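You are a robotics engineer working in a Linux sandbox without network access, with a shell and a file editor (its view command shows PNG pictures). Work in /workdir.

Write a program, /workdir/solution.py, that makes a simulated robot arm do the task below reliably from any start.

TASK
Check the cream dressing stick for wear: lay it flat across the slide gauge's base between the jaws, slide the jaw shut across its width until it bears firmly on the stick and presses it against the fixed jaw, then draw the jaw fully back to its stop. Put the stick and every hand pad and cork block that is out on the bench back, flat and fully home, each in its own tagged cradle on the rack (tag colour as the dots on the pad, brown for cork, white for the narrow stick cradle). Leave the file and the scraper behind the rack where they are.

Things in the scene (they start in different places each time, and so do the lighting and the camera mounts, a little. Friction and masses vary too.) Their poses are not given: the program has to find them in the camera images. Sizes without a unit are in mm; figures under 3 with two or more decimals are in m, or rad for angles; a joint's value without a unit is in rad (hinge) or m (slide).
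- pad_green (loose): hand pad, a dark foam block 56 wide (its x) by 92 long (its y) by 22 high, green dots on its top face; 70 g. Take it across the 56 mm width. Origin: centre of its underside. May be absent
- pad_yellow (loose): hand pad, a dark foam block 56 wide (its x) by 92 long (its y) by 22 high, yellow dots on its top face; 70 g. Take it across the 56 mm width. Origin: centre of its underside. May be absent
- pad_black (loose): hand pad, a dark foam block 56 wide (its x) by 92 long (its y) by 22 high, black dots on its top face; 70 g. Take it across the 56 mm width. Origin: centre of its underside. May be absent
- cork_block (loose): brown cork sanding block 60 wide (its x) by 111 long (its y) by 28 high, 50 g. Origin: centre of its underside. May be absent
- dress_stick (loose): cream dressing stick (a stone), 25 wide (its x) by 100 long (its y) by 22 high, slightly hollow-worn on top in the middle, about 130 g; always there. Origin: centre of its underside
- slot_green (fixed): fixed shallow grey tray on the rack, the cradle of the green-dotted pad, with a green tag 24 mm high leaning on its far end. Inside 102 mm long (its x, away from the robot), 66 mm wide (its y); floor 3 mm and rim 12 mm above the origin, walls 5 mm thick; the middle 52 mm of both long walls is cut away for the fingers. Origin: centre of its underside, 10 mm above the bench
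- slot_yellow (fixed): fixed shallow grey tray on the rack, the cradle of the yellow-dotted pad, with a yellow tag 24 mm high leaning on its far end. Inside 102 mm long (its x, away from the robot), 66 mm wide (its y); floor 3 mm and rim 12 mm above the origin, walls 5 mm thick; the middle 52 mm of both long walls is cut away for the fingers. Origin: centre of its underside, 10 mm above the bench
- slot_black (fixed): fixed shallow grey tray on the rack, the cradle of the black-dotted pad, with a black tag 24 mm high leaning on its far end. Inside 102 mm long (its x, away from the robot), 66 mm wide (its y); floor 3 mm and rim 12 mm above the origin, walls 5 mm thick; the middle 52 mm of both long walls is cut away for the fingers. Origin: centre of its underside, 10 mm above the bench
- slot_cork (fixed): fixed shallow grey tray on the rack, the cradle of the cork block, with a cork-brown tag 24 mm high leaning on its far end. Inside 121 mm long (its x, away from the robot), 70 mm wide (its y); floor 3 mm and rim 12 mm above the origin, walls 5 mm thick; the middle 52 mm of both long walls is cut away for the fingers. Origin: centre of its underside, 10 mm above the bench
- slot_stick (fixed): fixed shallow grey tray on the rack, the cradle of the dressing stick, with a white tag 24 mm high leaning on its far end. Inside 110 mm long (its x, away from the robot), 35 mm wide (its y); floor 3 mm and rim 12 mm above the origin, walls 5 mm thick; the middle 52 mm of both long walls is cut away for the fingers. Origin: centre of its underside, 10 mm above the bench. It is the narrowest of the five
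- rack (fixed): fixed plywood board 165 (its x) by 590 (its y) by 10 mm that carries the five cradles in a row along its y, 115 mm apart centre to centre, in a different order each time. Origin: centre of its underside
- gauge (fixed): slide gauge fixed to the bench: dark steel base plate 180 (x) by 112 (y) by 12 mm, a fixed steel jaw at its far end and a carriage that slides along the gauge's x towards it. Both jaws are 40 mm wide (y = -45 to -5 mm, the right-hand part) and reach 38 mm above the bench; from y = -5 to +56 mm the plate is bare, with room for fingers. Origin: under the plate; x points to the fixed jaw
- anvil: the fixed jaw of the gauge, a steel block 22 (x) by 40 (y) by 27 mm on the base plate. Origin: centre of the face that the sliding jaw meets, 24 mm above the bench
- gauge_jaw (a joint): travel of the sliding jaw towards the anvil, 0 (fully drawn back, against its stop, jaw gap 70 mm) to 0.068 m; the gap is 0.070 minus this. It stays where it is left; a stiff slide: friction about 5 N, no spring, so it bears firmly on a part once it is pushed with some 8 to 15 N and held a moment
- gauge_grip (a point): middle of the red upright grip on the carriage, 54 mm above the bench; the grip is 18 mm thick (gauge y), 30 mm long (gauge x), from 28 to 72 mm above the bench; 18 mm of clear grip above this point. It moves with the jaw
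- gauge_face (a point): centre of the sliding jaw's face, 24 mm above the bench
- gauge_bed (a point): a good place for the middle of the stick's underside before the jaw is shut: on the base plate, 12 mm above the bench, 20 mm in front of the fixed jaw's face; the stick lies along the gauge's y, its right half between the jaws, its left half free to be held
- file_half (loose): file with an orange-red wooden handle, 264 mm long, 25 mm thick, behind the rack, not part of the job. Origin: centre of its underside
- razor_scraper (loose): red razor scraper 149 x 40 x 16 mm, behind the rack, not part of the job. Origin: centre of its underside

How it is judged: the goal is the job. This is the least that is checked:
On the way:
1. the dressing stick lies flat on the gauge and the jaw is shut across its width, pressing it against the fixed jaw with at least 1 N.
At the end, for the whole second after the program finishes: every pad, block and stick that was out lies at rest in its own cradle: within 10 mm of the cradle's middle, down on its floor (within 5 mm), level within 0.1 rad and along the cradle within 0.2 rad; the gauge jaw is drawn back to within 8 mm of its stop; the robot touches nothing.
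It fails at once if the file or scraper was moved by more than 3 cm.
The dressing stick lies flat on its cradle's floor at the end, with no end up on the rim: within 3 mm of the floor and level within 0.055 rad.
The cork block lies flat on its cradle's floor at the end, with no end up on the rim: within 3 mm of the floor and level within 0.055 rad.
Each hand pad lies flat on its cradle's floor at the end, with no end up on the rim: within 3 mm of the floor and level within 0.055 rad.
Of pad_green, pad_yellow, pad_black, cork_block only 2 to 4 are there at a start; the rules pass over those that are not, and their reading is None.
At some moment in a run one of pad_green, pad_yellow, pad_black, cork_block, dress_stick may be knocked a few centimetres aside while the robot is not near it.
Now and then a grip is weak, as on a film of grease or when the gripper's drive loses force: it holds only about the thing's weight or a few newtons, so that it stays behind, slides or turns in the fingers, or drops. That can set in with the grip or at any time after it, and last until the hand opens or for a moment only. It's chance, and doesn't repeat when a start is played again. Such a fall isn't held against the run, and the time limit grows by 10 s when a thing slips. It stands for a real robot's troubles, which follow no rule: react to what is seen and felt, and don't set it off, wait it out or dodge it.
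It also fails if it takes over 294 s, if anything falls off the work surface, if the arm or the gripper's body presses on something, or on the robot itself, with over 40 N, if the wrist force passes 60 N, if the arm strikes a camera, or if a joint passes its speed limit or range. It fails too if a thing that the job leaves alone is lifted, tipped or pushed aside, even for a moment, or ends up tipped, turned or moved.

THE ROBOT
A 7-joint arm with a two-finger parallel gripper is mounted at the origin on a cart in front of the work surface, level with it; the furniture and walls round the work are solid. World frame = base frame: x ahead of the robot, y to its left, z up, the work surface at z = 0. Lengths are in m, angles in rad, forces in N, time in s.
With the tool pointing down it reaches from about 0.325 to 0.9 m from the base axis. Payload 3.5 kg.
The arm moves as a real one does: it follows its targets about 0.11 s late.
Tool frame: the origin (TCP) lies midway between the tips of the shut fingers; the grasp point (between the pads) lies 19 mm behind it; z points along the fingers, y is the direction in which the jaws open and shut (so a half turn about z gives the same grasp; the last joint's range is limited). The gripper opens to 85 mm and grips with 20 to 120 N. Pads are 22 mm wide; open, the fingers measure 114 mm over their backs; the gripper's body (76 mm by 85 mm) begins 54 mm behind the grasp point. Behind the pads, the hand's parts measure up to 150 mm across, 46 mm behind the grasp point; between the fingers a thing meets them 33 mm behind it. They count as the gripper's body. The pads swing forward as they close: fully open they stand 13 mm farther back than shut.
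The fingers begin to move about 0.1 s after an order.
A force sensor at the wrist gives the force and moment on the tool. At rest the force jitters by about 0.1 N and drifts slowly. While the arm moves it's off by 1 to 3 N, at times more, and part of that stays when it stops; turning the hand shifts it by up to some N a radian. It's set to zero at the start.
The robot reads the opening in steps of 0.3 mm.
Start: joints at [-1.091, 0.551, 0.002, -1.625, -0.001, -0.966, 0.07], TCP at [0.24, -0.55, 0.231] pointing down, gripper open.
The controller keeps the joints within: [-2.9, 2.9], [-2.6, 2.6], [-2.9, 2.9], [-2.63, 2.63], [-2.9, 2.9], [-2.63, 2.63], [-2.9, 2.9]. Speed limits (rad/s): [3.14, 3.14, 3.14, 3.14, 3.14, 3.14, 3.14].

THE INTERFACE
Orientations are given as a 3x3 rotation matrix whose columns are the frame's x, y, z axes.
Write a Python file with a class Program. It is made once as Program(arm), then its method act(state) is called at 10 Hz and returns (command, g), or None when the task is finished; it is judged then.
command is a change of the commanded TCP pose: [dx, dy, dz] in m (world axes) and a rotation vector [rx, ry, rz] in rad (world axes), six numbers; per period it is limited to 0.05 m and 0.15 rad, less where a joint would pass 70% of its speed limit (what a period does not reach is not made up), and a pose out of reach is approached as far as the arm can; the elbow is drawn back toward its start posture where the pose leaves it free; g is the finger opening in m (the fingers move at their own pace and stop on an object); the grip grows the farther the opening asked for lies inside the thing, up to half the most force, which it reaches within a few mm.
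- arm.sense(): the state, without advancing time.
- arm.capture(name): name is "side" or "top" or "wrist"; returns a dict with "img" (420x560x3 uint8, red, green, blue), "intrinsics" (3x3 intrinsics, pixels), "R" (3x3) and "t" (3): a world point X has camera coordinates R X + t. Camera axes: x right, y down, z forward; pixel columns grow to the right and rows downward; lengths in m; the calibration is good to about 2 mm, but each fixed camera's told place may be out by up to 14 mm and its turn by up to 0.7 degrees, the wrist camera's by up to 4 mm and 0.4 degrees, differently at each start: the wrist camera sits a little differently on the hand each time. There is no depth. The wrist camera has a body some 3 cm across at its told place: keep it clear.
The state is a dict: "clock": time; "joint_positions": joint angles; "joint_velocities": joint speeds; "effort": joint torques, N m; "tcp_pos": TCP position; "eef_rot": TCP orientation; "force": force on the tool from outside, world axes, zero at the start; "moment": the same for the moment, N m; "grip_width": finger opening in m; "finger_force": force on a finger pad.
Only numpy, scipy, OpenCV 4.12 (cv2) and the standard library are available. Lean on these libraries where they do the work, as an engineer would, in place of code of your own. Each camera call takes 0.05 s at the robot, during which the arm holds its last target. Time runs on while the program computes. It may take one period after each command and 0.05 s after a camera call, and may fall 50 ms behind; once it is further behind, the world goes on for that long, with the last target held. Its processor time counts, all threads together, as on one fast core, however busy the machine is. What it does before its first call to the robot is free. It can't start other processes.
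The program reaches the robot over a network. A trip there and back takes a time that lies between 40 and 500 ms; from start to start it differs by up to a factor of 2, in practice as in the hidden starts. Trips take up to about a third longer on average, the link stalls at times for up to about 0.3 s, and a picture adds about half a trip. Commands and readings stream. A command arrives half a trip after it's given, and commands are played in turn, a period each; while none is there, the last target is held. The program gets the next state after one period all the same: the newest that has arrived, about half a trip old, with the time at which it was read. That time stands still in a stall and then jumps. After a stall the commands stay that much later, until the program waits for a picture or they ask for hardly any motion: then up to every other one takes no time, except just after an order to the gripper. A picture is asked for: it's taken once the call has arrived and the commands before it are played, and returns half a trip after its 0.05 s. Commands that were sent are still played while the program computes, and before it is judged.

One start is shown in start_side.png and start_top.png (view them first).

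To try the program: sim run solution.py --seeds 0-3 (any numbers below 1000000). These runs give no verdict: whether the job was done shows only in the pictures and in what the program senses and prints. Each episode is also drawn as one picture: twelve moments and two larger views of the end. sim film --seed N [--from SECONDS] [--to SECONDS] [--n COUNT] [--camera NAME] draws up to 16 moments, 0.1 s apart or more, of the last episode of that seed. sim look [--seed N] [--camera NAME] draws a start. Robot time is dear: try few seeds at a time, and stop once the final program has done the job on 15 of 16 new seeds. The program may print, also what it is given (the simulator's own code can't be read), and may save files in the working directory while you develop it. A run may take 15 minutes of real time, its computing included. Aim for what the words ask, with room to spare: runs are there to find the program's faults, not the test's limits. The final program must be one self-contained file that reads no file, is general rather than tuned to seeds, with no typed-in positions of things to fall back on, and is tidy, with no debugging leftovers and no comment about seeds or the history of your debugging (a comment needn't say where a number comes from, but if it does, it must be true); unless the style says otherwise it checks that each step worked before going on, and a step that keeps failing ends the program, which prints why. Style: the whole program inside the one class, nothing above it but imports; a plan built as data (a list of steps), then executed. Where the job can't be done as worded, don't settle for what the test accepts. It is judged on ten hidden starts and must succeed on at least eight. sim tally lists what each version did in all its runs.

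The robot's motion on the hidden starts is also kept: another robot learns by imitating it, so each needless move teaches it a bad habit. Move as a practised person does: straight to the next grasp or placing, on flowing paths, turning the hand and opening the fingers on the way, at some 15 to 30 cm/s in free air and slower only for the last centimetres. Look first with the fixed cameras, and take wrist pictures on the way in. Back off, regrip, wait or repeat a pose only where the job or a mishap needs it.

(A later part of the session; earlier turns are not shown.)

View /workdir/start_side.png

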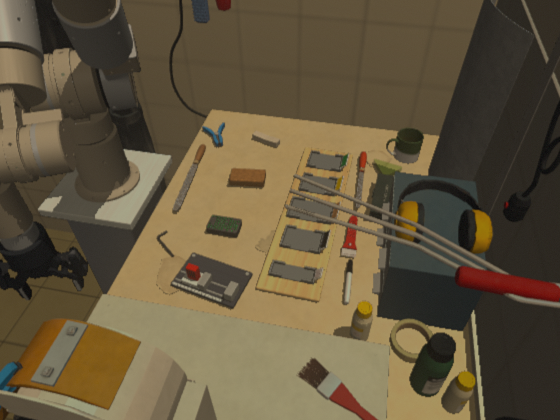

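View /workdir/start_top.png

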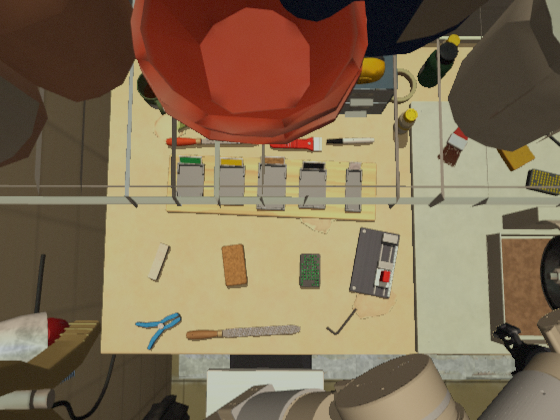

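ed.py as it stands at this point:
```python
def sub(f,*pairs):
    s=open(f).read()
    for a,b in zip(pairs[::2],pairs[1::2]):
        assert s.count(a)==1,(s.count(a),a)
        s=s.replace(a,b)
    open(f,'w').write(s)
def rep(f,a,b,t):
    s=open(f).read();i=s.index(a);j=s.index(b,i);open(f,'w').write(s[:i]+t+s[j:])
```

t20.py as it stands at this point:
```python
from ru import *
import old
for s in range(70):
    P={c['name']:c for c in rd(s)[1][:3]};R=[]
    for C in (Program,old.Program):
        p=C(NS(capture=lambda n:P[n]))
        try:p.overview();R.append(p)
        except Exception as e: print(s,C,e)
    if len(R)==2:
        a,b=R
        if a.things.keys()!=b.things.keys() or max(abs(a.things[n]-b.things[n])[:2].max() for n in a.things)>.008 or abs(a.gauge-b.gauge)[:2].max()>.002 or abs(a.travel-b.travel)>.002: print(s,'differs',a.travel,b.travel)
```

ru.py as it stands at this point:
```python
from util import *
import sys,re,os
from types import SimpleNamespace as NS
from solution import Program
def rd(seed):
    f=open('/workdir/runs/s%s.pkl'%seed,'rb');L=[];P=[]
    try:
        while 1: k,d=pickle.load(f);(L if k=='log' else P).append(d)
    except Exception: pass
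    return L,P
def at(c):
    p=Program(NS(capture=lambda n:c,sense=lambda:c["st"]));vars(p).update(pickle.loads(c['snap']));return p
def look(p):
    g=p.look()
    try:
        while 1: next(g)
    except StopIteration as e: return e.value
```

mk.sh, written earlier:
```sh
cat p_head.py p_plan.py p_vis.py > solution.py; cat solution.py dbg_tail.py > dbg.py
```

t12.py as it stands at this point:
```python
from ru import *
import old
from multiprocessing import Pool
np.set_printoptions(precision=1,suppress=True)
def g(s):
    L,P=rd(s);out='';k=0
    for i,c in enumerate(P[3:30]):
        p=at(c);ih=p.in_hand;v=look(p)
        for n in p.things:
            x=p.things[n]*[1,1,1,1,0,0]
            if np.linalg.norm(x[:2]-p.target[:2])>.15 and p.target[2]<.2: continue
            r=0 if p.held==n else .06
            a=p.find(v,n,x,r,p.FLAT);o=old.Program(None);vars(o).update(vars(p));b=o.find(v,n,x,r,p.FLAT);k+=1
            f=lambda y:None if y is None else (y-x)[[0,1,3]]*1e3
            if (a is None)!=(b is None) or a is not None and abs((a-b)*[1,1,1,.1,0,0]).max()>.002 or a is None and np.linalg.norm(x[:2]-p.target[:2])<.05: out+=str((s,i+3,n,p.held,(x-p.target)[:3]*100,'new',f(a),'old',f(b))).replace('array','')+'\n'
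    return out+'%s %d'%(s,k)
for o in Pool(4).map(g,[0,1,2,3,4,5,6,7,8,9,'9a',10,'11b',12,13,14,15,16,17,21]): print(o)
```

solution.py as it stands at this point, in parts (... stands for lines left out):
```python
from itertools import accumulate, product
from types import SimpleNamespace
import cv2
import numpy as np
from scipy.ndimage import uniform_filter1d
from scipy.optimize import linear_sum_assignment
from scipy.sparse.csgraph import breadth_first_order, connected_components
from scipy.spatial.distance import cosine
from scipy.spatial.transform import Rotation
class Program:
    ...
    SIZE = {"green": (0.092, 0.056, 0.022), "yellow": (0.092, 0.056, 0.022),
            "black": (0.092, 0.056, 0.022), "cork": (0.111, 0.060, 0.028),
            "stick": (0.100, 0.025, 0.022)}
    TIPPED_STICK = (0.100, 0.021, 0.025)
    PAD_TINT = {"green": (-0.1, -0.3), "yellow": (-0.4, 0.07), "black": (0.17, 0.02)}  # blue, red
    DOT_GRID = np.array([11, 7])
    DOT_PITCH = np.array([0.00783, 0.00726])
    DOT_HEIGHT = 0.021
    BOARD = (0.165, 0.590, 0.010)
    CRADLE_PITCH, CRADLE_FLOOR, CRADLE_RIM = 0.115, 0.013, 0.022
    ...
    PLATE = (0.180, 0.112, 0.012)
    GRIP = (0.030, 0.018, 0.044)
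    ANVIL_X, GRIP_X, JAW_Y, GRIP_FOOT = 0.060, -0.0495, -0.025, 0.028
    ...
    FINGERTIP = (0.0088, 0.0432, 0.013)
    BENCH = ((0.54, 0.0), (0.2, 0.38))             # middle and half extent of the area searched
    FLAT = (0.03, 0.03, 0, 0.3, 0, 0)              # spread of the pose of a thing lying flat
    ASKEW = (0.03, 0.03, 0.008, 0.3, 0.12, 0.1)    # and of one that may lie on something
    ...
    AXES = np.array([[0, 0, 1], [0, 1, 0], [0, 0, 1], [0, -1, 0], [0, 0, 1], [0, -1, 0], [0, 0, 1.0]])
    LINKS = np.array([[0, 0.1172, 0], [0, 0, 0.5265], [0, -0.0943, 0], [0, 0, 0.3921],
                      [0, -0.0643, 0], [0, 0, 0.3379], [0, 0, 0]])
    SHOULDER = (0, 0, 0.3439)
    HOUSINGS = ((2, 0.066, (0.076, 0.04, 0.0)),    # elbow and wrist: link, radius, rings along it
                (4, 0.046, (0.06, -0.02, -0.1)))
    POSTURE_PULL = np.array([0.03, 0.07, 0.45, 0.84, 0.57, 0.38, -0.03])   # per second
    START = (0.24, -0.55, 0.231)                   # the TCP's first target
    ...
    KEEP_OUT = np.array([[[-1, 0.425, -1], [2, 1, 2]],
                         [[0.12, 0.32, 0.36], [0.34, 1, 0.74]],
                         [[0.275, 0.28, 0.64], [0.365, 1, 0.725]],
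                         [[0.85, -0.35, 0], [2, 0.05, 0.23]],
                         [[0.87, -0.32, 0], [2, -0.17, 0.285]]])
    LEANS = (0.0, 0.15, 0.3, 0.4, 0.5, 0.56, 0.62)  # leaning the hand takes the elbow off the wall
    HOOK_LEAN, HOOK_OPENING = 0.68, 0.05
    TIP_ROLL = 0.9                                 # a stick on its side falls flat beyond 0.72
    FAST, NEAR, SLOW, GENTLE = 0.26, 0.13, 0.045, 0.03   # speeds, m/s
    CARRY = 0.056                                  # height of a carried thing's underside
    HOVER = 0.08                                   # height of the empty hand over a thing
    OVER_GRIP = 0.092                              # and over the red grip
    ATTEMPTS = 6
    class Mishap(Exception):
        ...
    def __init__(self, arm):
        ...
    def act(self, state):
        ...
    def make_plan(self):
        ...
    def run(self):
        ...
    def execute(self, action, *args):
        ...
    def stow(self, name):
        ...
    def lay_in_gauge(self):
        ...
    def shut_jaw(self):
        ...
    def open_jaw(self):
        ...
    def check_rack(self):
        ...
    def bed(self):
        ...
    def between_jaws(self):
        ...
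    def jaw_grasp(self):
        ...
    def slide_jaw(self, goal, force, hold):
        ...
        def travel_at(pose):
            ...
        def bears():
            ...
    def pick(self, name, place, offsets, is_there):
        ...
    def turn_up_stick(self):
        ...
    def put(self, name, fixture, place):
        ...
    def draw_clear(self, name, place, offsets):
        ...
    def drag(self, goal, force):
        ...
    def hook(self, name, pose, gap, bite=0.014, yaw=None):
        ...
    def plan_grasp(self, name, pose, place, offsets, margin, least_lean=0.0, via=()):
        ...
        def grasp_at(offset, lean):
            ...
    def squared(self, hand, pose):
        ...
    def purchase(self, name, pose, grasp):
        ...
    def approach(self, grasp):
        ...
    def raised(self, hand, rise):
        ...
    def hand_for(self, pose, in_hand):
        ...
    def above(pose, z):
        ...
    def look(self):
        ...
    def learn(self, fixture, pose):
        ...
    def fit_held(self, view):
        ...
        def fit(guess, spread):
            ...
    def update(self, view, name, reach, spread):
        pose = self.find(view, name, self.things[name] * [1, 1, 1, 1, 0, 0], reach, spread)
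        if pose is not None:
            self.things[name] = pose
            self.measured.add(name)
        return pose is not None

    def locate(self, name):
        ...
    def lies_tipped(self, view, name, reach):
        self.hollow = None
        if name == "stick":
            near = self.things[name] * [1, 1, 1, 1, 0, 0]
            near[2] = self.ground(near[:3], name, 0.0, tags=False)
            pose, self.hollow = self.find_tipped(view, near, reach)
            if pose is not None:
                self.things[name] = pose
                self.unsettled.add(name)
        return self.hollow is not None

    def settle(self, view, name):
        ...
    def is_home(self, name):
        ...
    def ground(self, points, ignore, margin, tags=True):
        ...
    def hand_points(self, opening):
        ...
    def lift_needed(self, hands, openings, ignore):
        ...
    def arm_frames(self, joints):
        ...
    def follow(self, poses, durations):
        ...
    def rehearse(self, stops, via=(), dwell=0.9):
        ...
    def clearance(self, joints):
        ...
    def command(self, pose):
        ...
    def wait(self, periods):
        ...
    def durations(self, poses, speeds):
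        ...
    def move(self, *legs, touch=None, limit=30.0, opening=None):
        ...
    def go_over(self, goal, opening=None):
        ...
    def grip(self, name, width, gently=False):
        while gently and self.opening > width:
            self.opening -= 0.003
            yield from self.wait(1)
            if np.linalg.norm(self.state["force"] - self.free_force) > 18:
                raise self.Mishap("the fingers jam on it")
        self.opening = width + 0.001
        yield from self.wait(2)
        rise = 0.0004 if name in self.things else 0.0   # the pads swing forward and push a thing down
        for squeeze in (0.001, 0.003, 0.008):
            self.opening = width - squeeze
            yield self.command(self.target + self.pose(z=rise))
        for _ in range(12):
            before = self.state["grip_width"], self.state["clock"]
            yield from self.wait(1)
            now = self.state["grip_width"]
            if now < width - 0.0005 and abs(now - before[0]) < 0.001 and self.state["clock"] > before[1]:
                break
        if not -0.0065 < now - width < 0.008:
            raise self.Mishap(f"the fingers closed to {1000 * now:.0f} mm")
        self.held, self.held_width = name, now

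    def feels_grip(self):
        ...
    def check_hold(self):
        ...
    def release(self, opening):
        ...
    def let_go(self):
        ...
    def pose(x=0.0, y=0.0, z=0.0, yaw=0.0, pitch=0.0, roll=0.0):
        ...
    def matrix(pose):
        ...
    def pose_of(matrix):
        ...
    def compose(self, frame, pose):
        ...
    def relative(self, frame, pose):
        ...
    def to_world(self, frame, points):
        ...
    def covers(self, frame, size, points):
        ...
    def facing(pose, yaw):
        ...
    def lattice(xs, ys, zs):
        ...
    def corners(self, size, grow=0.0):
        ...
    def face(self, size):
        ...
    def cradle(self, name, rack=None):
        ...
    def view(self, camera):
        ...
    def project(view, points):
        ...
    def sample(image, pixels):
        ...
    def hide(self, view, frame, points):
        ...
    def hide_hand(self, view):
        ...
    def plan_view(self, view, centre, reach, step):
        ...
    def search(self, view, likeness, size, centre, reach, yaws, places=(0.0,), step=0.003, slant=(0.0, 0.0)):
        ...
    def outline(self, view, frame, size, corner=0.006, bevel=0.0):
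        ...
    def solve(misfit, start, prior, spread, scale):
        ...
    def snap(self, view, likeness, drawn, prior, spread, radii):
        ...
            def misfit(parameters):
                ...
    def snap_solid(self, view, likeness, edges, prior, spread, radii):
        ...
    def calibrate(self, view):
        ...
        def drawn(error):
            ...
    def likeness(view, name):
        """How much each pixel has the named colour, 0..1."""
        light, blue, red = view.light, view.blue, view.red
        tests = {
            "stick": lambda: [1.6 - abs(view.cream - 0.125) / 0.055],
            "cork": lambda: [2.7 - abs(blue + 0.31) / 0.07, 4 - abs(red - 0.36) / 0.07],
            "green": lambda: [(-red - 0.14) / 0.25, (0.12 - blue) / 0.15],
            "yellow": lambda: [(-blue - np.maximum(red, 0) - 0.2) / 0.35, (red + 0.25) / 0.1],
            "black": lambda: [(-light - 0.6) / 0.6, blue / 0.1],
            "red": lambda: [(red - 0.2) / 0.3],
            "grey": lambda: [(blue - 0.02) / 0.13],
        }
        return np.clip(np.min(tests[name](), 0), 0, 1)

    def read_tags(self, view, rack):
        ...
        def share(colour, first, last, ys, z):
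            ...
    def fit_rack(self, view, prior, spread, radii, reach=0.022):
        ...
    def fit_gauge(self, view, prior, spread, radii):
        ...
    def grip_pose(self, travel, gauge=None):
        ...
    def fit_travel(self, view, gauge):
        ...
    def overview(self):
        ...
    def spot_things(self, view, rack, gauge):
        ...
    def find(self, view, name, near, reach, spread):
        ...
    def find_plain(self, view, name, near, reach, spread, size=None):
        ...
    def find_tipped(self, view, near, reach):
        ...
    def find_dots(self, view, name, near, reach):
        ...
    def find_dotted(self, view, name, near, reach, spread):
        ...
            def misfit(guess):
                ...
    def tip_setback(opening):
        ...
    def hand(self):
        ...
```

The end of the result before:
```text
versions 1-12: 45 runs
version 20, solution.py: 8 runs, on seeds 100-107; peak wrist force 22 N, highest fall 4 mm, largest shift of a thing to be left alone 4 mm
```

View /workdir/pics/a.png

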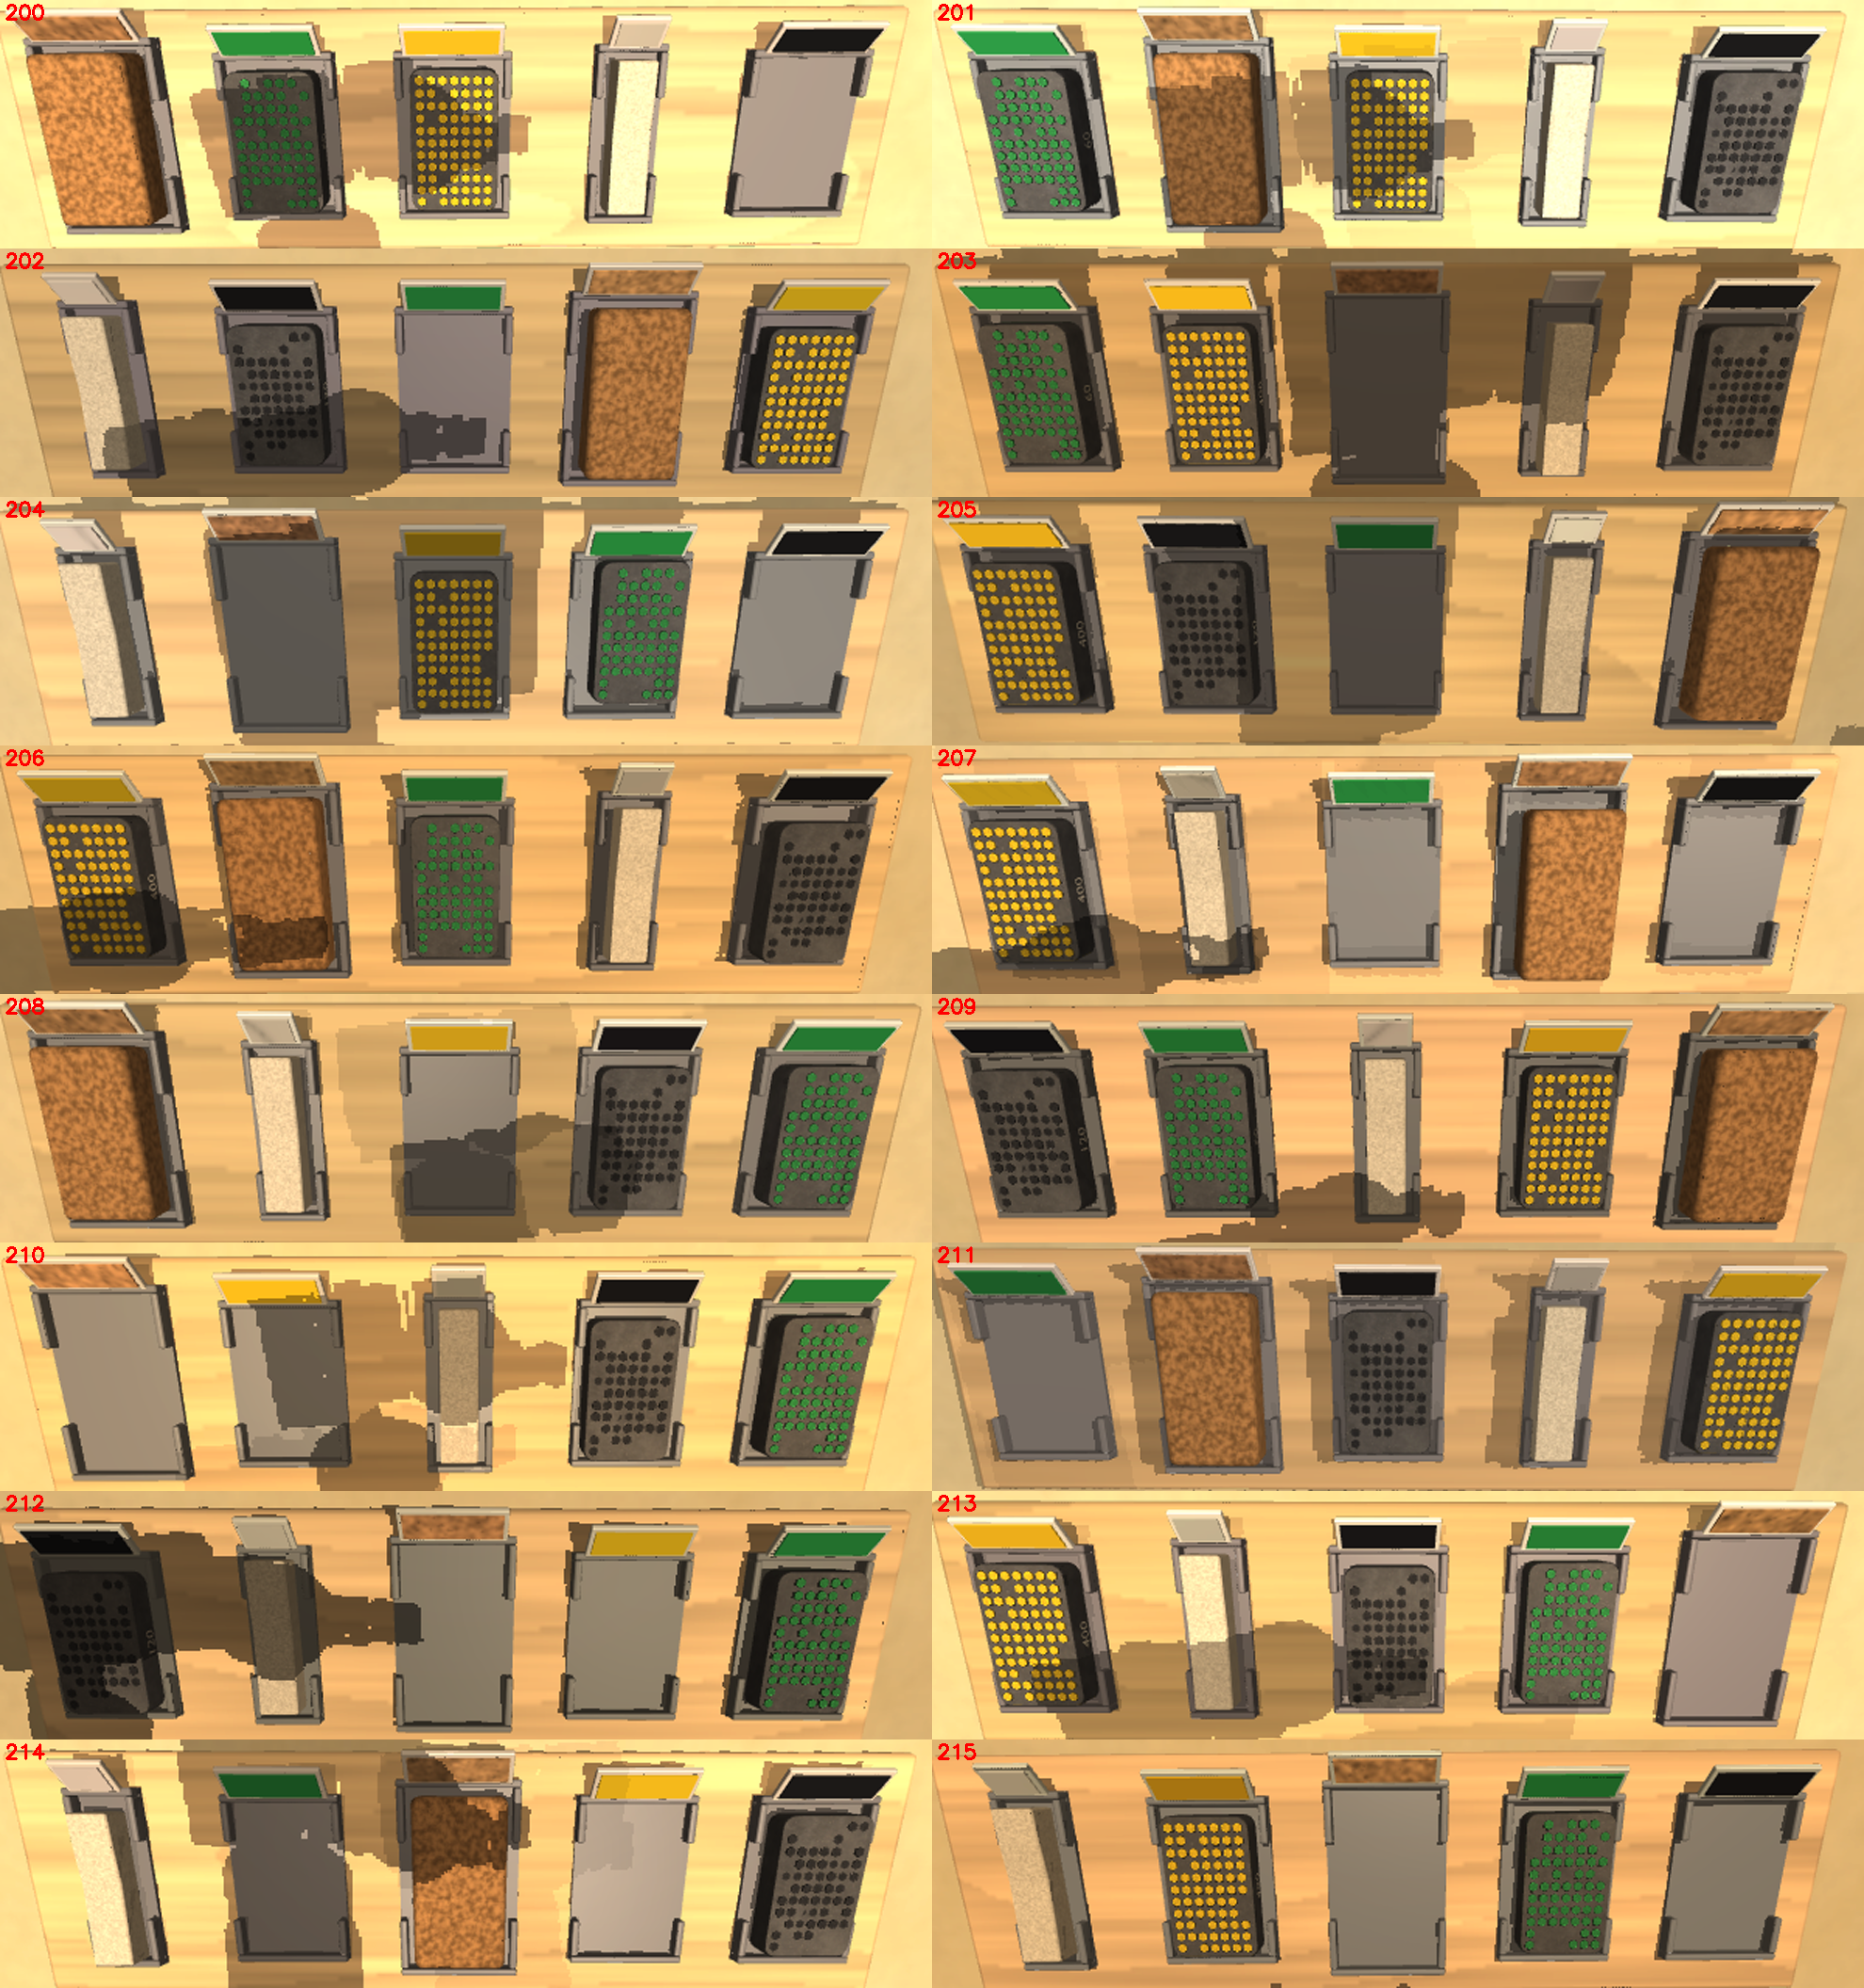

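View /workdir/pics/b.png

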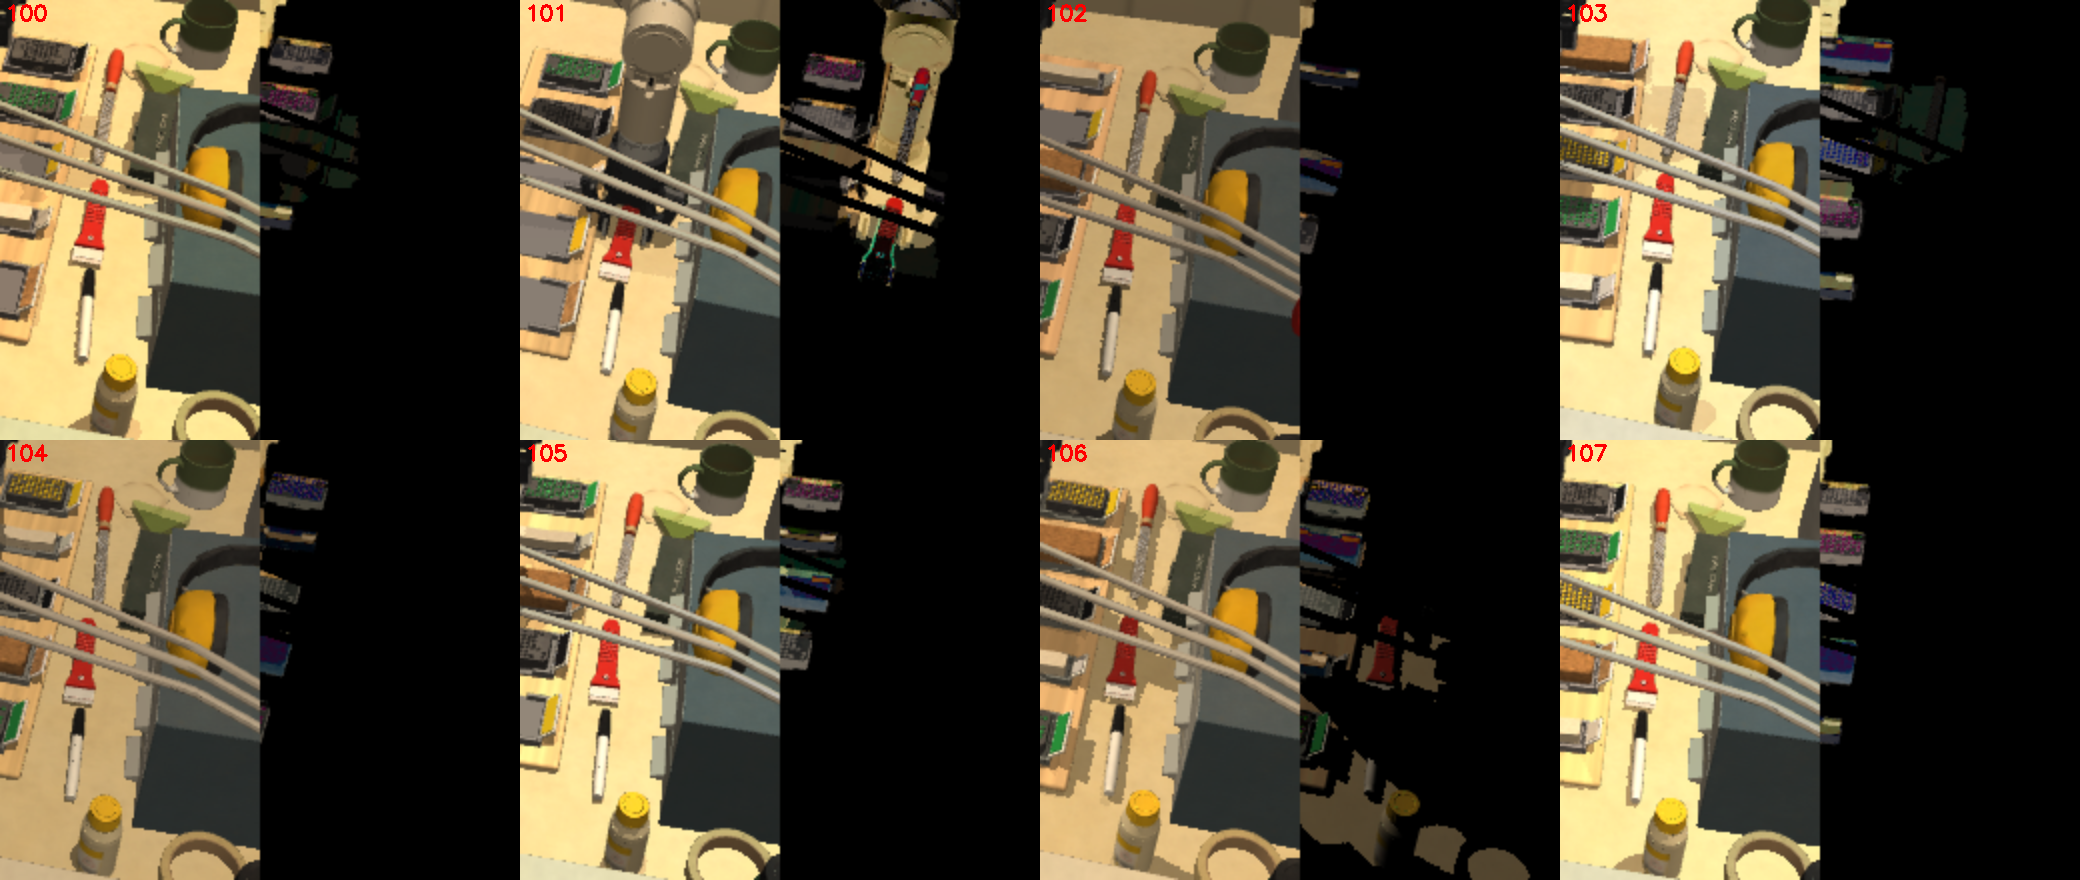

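```bash
cd /workdir && export OMP_NUM_THREADS=1; cp solution.py old.py; cat > e20.py <<'E'
from ed import *
sub('p_vis.py','[1.6 - abs(view.cream - 0.125) / 0.055]','[1.6 - abs(view.cream - 0.125) / 0.055, (0.35 - abs(red)) / 0.1]')
sub('p_plan.py','-0.0065 < now - width < 0.008','-0.0065 < now - width < 0.005',
'''        if pose is not None:
            self.things[name] = pose
            self.measured.add(name)
        return pose is not None
''','''        if not self.is_ours(pose):
            return False
        self.things[name] = pose
        self.measured.add(name)
        return True

    def is_ours(self, pose):
        """Whatever lies behind the rack is left alone, however much it looks like a thing of the job."""
        return pose is not None and self.relative(self.rack, pose)[0] < self.BOARD[0] / 2 - 0.01
''','''            pose, self.hollow = self.find_tipped(view, near, reach)
            if pose is not None:
                self.things[name] = pose
''','''            pose, hollow = self.find_tipped(view, near, reach)
            if self.is_ours(pose):
                self.things[name], self.hollow = pose, hollow
''')
E
python3 e20.py; sh mk.sh; awk 'length>120' solution.py; python3 t20.py; sed -i "s/,'11b',12,13,14,15,16,17,21/,12,13,14,15,16,17,21,20,46,58,69,103/" t12.py; python3 t12.py | grep new | grep -v "None, 'old', None"; cat > t24.py <<'E'
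# impostors: hide the real thing and search widely for it
from ru import *
import old
from multiprocessing import Pool
def g(s):
    out=[];k=0
    for i,c in enumerate(rd(s)[1]):
        if i<3: continue
        p=at(c)
        if p.held: continue
        v=look(p);free=v.free.copy()
        for n in ('stick','cork'):
            if n not in p.things: continue
            v.free=free.copy();x=p.things[n].copy();p.hide(v,x,p.corners(p.SIZE[n],.03));k+=1
            for C in (old.Program,Program):
                o=C(None);vars(o).update(vars(p));o.things=dict(p.things);o.things[n]=p.pose(*p.target[:2]);r=.16 if p.target[2]>.2 else .09
                if (o.lies_tipped(v,n,r) or o.update(v,n,r,o.FLAT) or o.update(v,n,r,o.ASKEW)) and np.linalg.norm((o.things[n]-x)[:2])>.05: out.append((C.__module__,s,i,n,o.things[n].round(3).tolist()))
    return out,k
R=Pool(4).map(g,[12,14,15,17,19,20,21,23,24,25,26,27,28,29,35,46,58,69,103]);print(sum(r[1] for r in R),'searches')
for r in R:
    for x in r[0]: print(x)
E
python3 t24.py
```

```text
497 searches
('old', 12, 22, 'stick', [0.415, -0.343, 0.012, 0.143, 0.0, 0.0])
('old', 12, 25, 'stick', [0.777, -0.065, 0.035, -1.535, 0.0, 0.0])
('old', 14, 5, 'stick', [0.724, -0.229, -0.09, -1.543, 0.147, -0.228])
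('solution', 14, 5, 'stick', [0.724, -0.229, -0.09, -1.543, 0.147, -0.228])
('old', 14, 6, 'stick', [0.43, -0.038, 0.0, -0.055, 0.0, 0.0])
('solution', 14, 6, 'stick', [0.43, -0.038, 0.0, -0.055, 0.0, 0.0])
('old', 14, 8, 'stick', [0.672, 0.206, 0.035, 0.042, 0.0, 0.0])
('solution', 14, 8, 'stick', [0.644, 0.2, 0.0, 0.007, 0.0, 0.0])
('old', 14, 24, 'stick', [0.454, 0.3, -0.017, 0.035, -0.024, 0.353])
('solution', 14, 24, 'stick', [0.454, 0.3, -0.017, 0.035, -0.024, 0.353])
('old', 14, 28, 'stick', [0.651, -0.007, 0.0, 0.031, 0.0, 0.0])
('solution', 14, 28, 'stick', [0.651, -0.007, 0.0, 0.031, 0.0, 0.0])
('old', 14, 29, 'stick', [0.657, 0.01, 0.0, 0.029, 0.0, 0.0])
('solution', 14, 29, 'stick', [0.657, 0.01, 0.0, 0.029, 0.0, 0.0])
('old', 15, 17, 'stick', [0.784, -0.079, 0.005, 1.443, 0.428, -0.129])
('old', 17, 24, 'stick', [0.775, -0.097, 0.035, -1.545, 0.0, 0.0])
('old', 19, 6, 'stick', [0.418, 0.095, 0.0, -0.005, 0.0, 0.0])
('solution', 19, 6, 'stick', [0.418, 0.095, 0.0, -0.005, 0.0, 0.0])
('old', 19, 11, 'stick', [0.422, -0.313, -0.018, -0.049, -0.289, 0.184])
('old', 19, 20, 'stick', [0.782, -0.101, 0.0, -1.505, 0.0, 0.0])
('old', 20, 3, 'stick', [0.428, -0.148, -0.06, 0.058, 0.116, 0.093])
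('solution', 20, 3, 'stick', [0.428, -0.148, -0.06, 0.058, 0.116, 0.093])
('old', 20, 8, 'stick', [0.713, -0.106, -0.057, 1.567, -0.058, 0.019])
('solution', 20, 8, 'stick', [0.713, -0.106, -0.057, 1.567, -0.058, 0.019])
('old', 20, 13, 'stick', [0.468, 0.102, 0.033, -0.088, -0.362, -0.056])
('solution', 20, 13, 'stick', [0.468, 0.102, 0.033, -0.088, -0.362, -0.056])
('old', 20, 15, 'stick', [0.644, -0.231, 0.0, 0.003, 0.0, 0.0])
('solution', 20, 15, 'stick', [0.644, -0.231, 0.0, 0.003, 0.0, 0.0])
('solution', 20, 19, 'stick', [0.431, -0.347, 0.012, -0.146, 0.0, 0.0])
('solution', 20, 21, 'stick', [0.409, -0.344, 0.012, -0.184, 0.0, 0.0])
('old', 20, 24, 'stick', [0.779, -0.089, 0.013, -1.546, 0.0, 0.0])
('old', 21, 26, 'stick', [0.79, -0.095, -0.017, 1.388, 0.622, -0.221])
('old', 23, 20, 'stick', [0.774, -0.062, 0.057, 1.528, 0.162, 0.001])
('old', 24, 3, 'stick', [0.424, -0.36, 0.0, -0.075, 0.0, 0.0])
('solution', 24, 3, 'stick', [0.425, -0.36, 0.0, -0.085, 0.0, 0.0])
('old', 24, 17, 'stick', [0.793, 0.074, -0.031, -1.483, 0.345, -0.093])
('old', 25, 13, 'stick', [0.404, 0.207, -0.007, -0.256, -0.084, -0.087])
('solution', 25, 13, 'stick', [0.404, 0.204, -0.005, -0.306, -0.129, -0.015])
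('old', 25, 20, 'stick', [0.417, -0.342, -0.015, -0.144, -0.204, 0.166])
('old', 25, 24, 'stick', [0.781, -0.084, 0.0, -1.555, 0.0, 0.0])
('old', 26, 5, 'stick', [0.429, -0.333, 0.012, -0.093, 0.0, 0.0])
('old', 26, 22, 'stick', [0.779, -0.061, 0.0, -1.535, 0.0, 0.0])
('old', 27, 23, 'stick', [0.776, -0.089, 0.041, -1.53, 0.0, 0.0])
('old', 28, 9, 'stick', [0.377, -0.324, -0.013, 0.009, -0.495, 0.157])
('old', 28, 10, 'stick', [0.374, -0.322, -0.016, -0.001, -0.432, 0.174])
('old', 28, 23, 'stick', [0.783, -0.077, 0.0, -1.514, 0.0, 0.0])
('solution', 29, 18, 'stick', [0.659, 0.116, 0.008, -0.023, 0.058, -0.007])
('old', 29, 19, 'stick', [0.784, -0.11, 0.0, -1.508, 0.0, 0.0])
('old', 35, 17, 'stick', [0.777, -0.085, 0.035, -1.503, 0.0, 0.0])
('old', 46, 4, 'stick', [0.419, -0.144, 0.0, 0.007, 0.0, 0.0])
('solution', 46, 4, 'stick', [0.419, -0.144, 0.0, 0.007, 0.0, 0.0])
('old', 46, 6, 'stick', [0.663, -0.132, 0.0, 0.011, 0.0, 0.0])
('solution', 46, 6, 'stick', [0.663, -0.132, 0.0, 0.011, 0.0, 0.0])
('old', 46, 13, 'stick', [0.396, 0.172, 0.0, 0.048, 0.0, 0.0])
('solution', 46, 13, 'stick', [0.396, 0.172, 0.0, 0.048, 0.0, 0.0])
('old', 46, 16, 'stick', [0.396, 0.221, -0.017, 0.048, 0.003, -0.264])
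('solution', 46, 16, 'stick', [0.396, 0.221, -0.017, 0.048, 0.003, -0.264])
('old', 46, 19, 'stick', [0.663, -0.247, 0.007, 0.008, -0.047, -0.017])
('solution', 46, 19, 'stick', [0.663, -0.247, 0.007, 0.008, -0.047, -0.017])
('old', 58, 3, 'stick', [0.404, 0.005, -0.025, 0.11, 0.037, 0.024])
('solution', 58, 3, 'stick', [0.404, 0.005, -0.025, 0.11, 0.037, 0.024])
('old', 58, 5, 'stick', [0.683, 0.224, 0.035, -0.04, 0.0, 0.0])
('solution', 58, 5, 'stick', [0.683, 0.224, 0.035, -0.04, 0.0, 0.0])
('old', 58, 13, 'stick', [0.408, 0.331, -0.017, 0.102, -0.001, -0.412])
('solution', 58, 13, 'stick', [0.408, 0.331, -0.017, 0.102, -0.001, -0.412])
('old', 58, 16, 'stick', [0.637, -0.238, 0.0, -0.085, 0.0, 0.0])
('solution', 58, 16, 'stick', [0.637, -0.238, 0.0, -0.085, 0.0, 0.0])
('old', 69, 3, 'stick', [0.405, -0.11, -0.001, -0.057, -0.349, 0.11])
('solution', 69, 3, 'stick', [0.405, -0.11, -0.001, -0.057, -0.349, 0.11])
('old', 69, 5, 'stick', [0.721, -0.115, -0.058, -1.548, 0.108, -0.011])
('solution', 69, 5, 'stick', [0.721, -0.115, -0.058, -1.548, 0.108, -0.011])
('old', 69, 9, 'stick', [0.43, 0.174, 0.001, -0.131, -0.201, 0.095])
('solution', 69, 9, 'stick', [0.43, 0.174, 0.001, -0.131, -0.201, 0.095])
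('old', 69, 11, 'stick', [0.449, -0.37, 0.012, 0.13, 0.0, 0.0])
('solution', 69, 11, 'stick', [0.449, -0.37, 0.012, 0.13, 0.0, 0.0])
('solution', 69, 12, 'stick', [0.424, -0.374, 0.012, 0.17, 0.0, 0.0])
('old', 69, 15, 'stick', [0.438, 0.285, 0.0, -0.014, 0.0, 0.0])
('solution', 69, 15, 'stick', [0.438, 0.285, 0.0, -0.014, 0.0, 0.0])
('old', 69, 17, 'stick', [0.674, 0.231, 0.026, 0.055, -0.298, -0.056])
('solution', 69, 17, 'stick', [0.674, 0.231, 0.026, 0.055, -0.298, -0.056])
('old', 69, 18, 'stick', [0.438, 0.338, -0.016, 0.167, 0.126, -0.502])
('solution', 69, 18, 'stick', [0.438, 0.338, -0.016, 0.167, 0.126, -0.502])
('old', 69, 19, 'stick', [0.435, 0.226, -0.01, -0.155, -0.031, 0.059])
('solution', 69, 19, 'stick', [0.435, 0.226, -0.01, -0.155, -0.031, 0.059])
('old', 69, 21, 'stick', [0.645, 0.092, 0.0, 0.03, 0.0, 0.0])
('solution', 69, 21, 'stick', [0.645, 0.092, 0.0, 0.03, 0.0, 0.0])
('old', 103, 3, 'stick', [0.425, -0.113, 0.0, 0.032, 0.0, 0.0])
('solution', 103, 3, 'stick', [0.425, -0.113, 0.0, 0.032, 0.0, 0.0])
('old', 103, 5, 'stick', [0.663, -0.107, 0.035, 0.024, 0.0, 0.0])
('solution', 103, 5, 'stick', [0.663, -0.107, 0.035, 0.024, 0.0, 0.0])
('old', 103, 6, 'stick', [0.634, -0.103, 0.0, 0.021, 0.0, 0.0])
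('solution', 103, 6, 'stick', [0.634, -0.103, 0.0, 0.021, 0.0, 0.0])
('old', 103, 8, 'stick', [0.681, -0.107, 0.035, 0.025, 0.0, 0.0])
('solution', 103, 8, 'stick', [0.681, -0.107, 0.035, 0.025, 0.0, 0.0])
('old', 103, 20, 'stick', [0.655, -0.012, 0.0, 0.038, 0.0, 0.0])
('solution', 103, 20, 'stick', [0.655, -0.012, 0.0, 0.038, 0.0, 0.0])
('old', 103, 21, 'stick', [0.415, 0.328, -0.017, -0.041, 0.055, -0.319])
('solution', 103, 21, 'stick', [0.415, 0.328, -0.017, -0.041, 0.055, -0.319])
('old', 103, 25, 'stick', [0.652, 0.001, 0.0, -0.157, 0.0, 0.0])
('solution', 103, 25, 'stick', [0.652, 0.001, 0.0, -0.157, 0.0, 0.0])
('old', 103, 25, 'cork', [0.634, -0.023, -0.029, 0.039, 0.303, -0.835])
('solution', 103, 25, 'cork', [0.634, -0.023, -0.029, 0.039, 0.303, -0.835])
```

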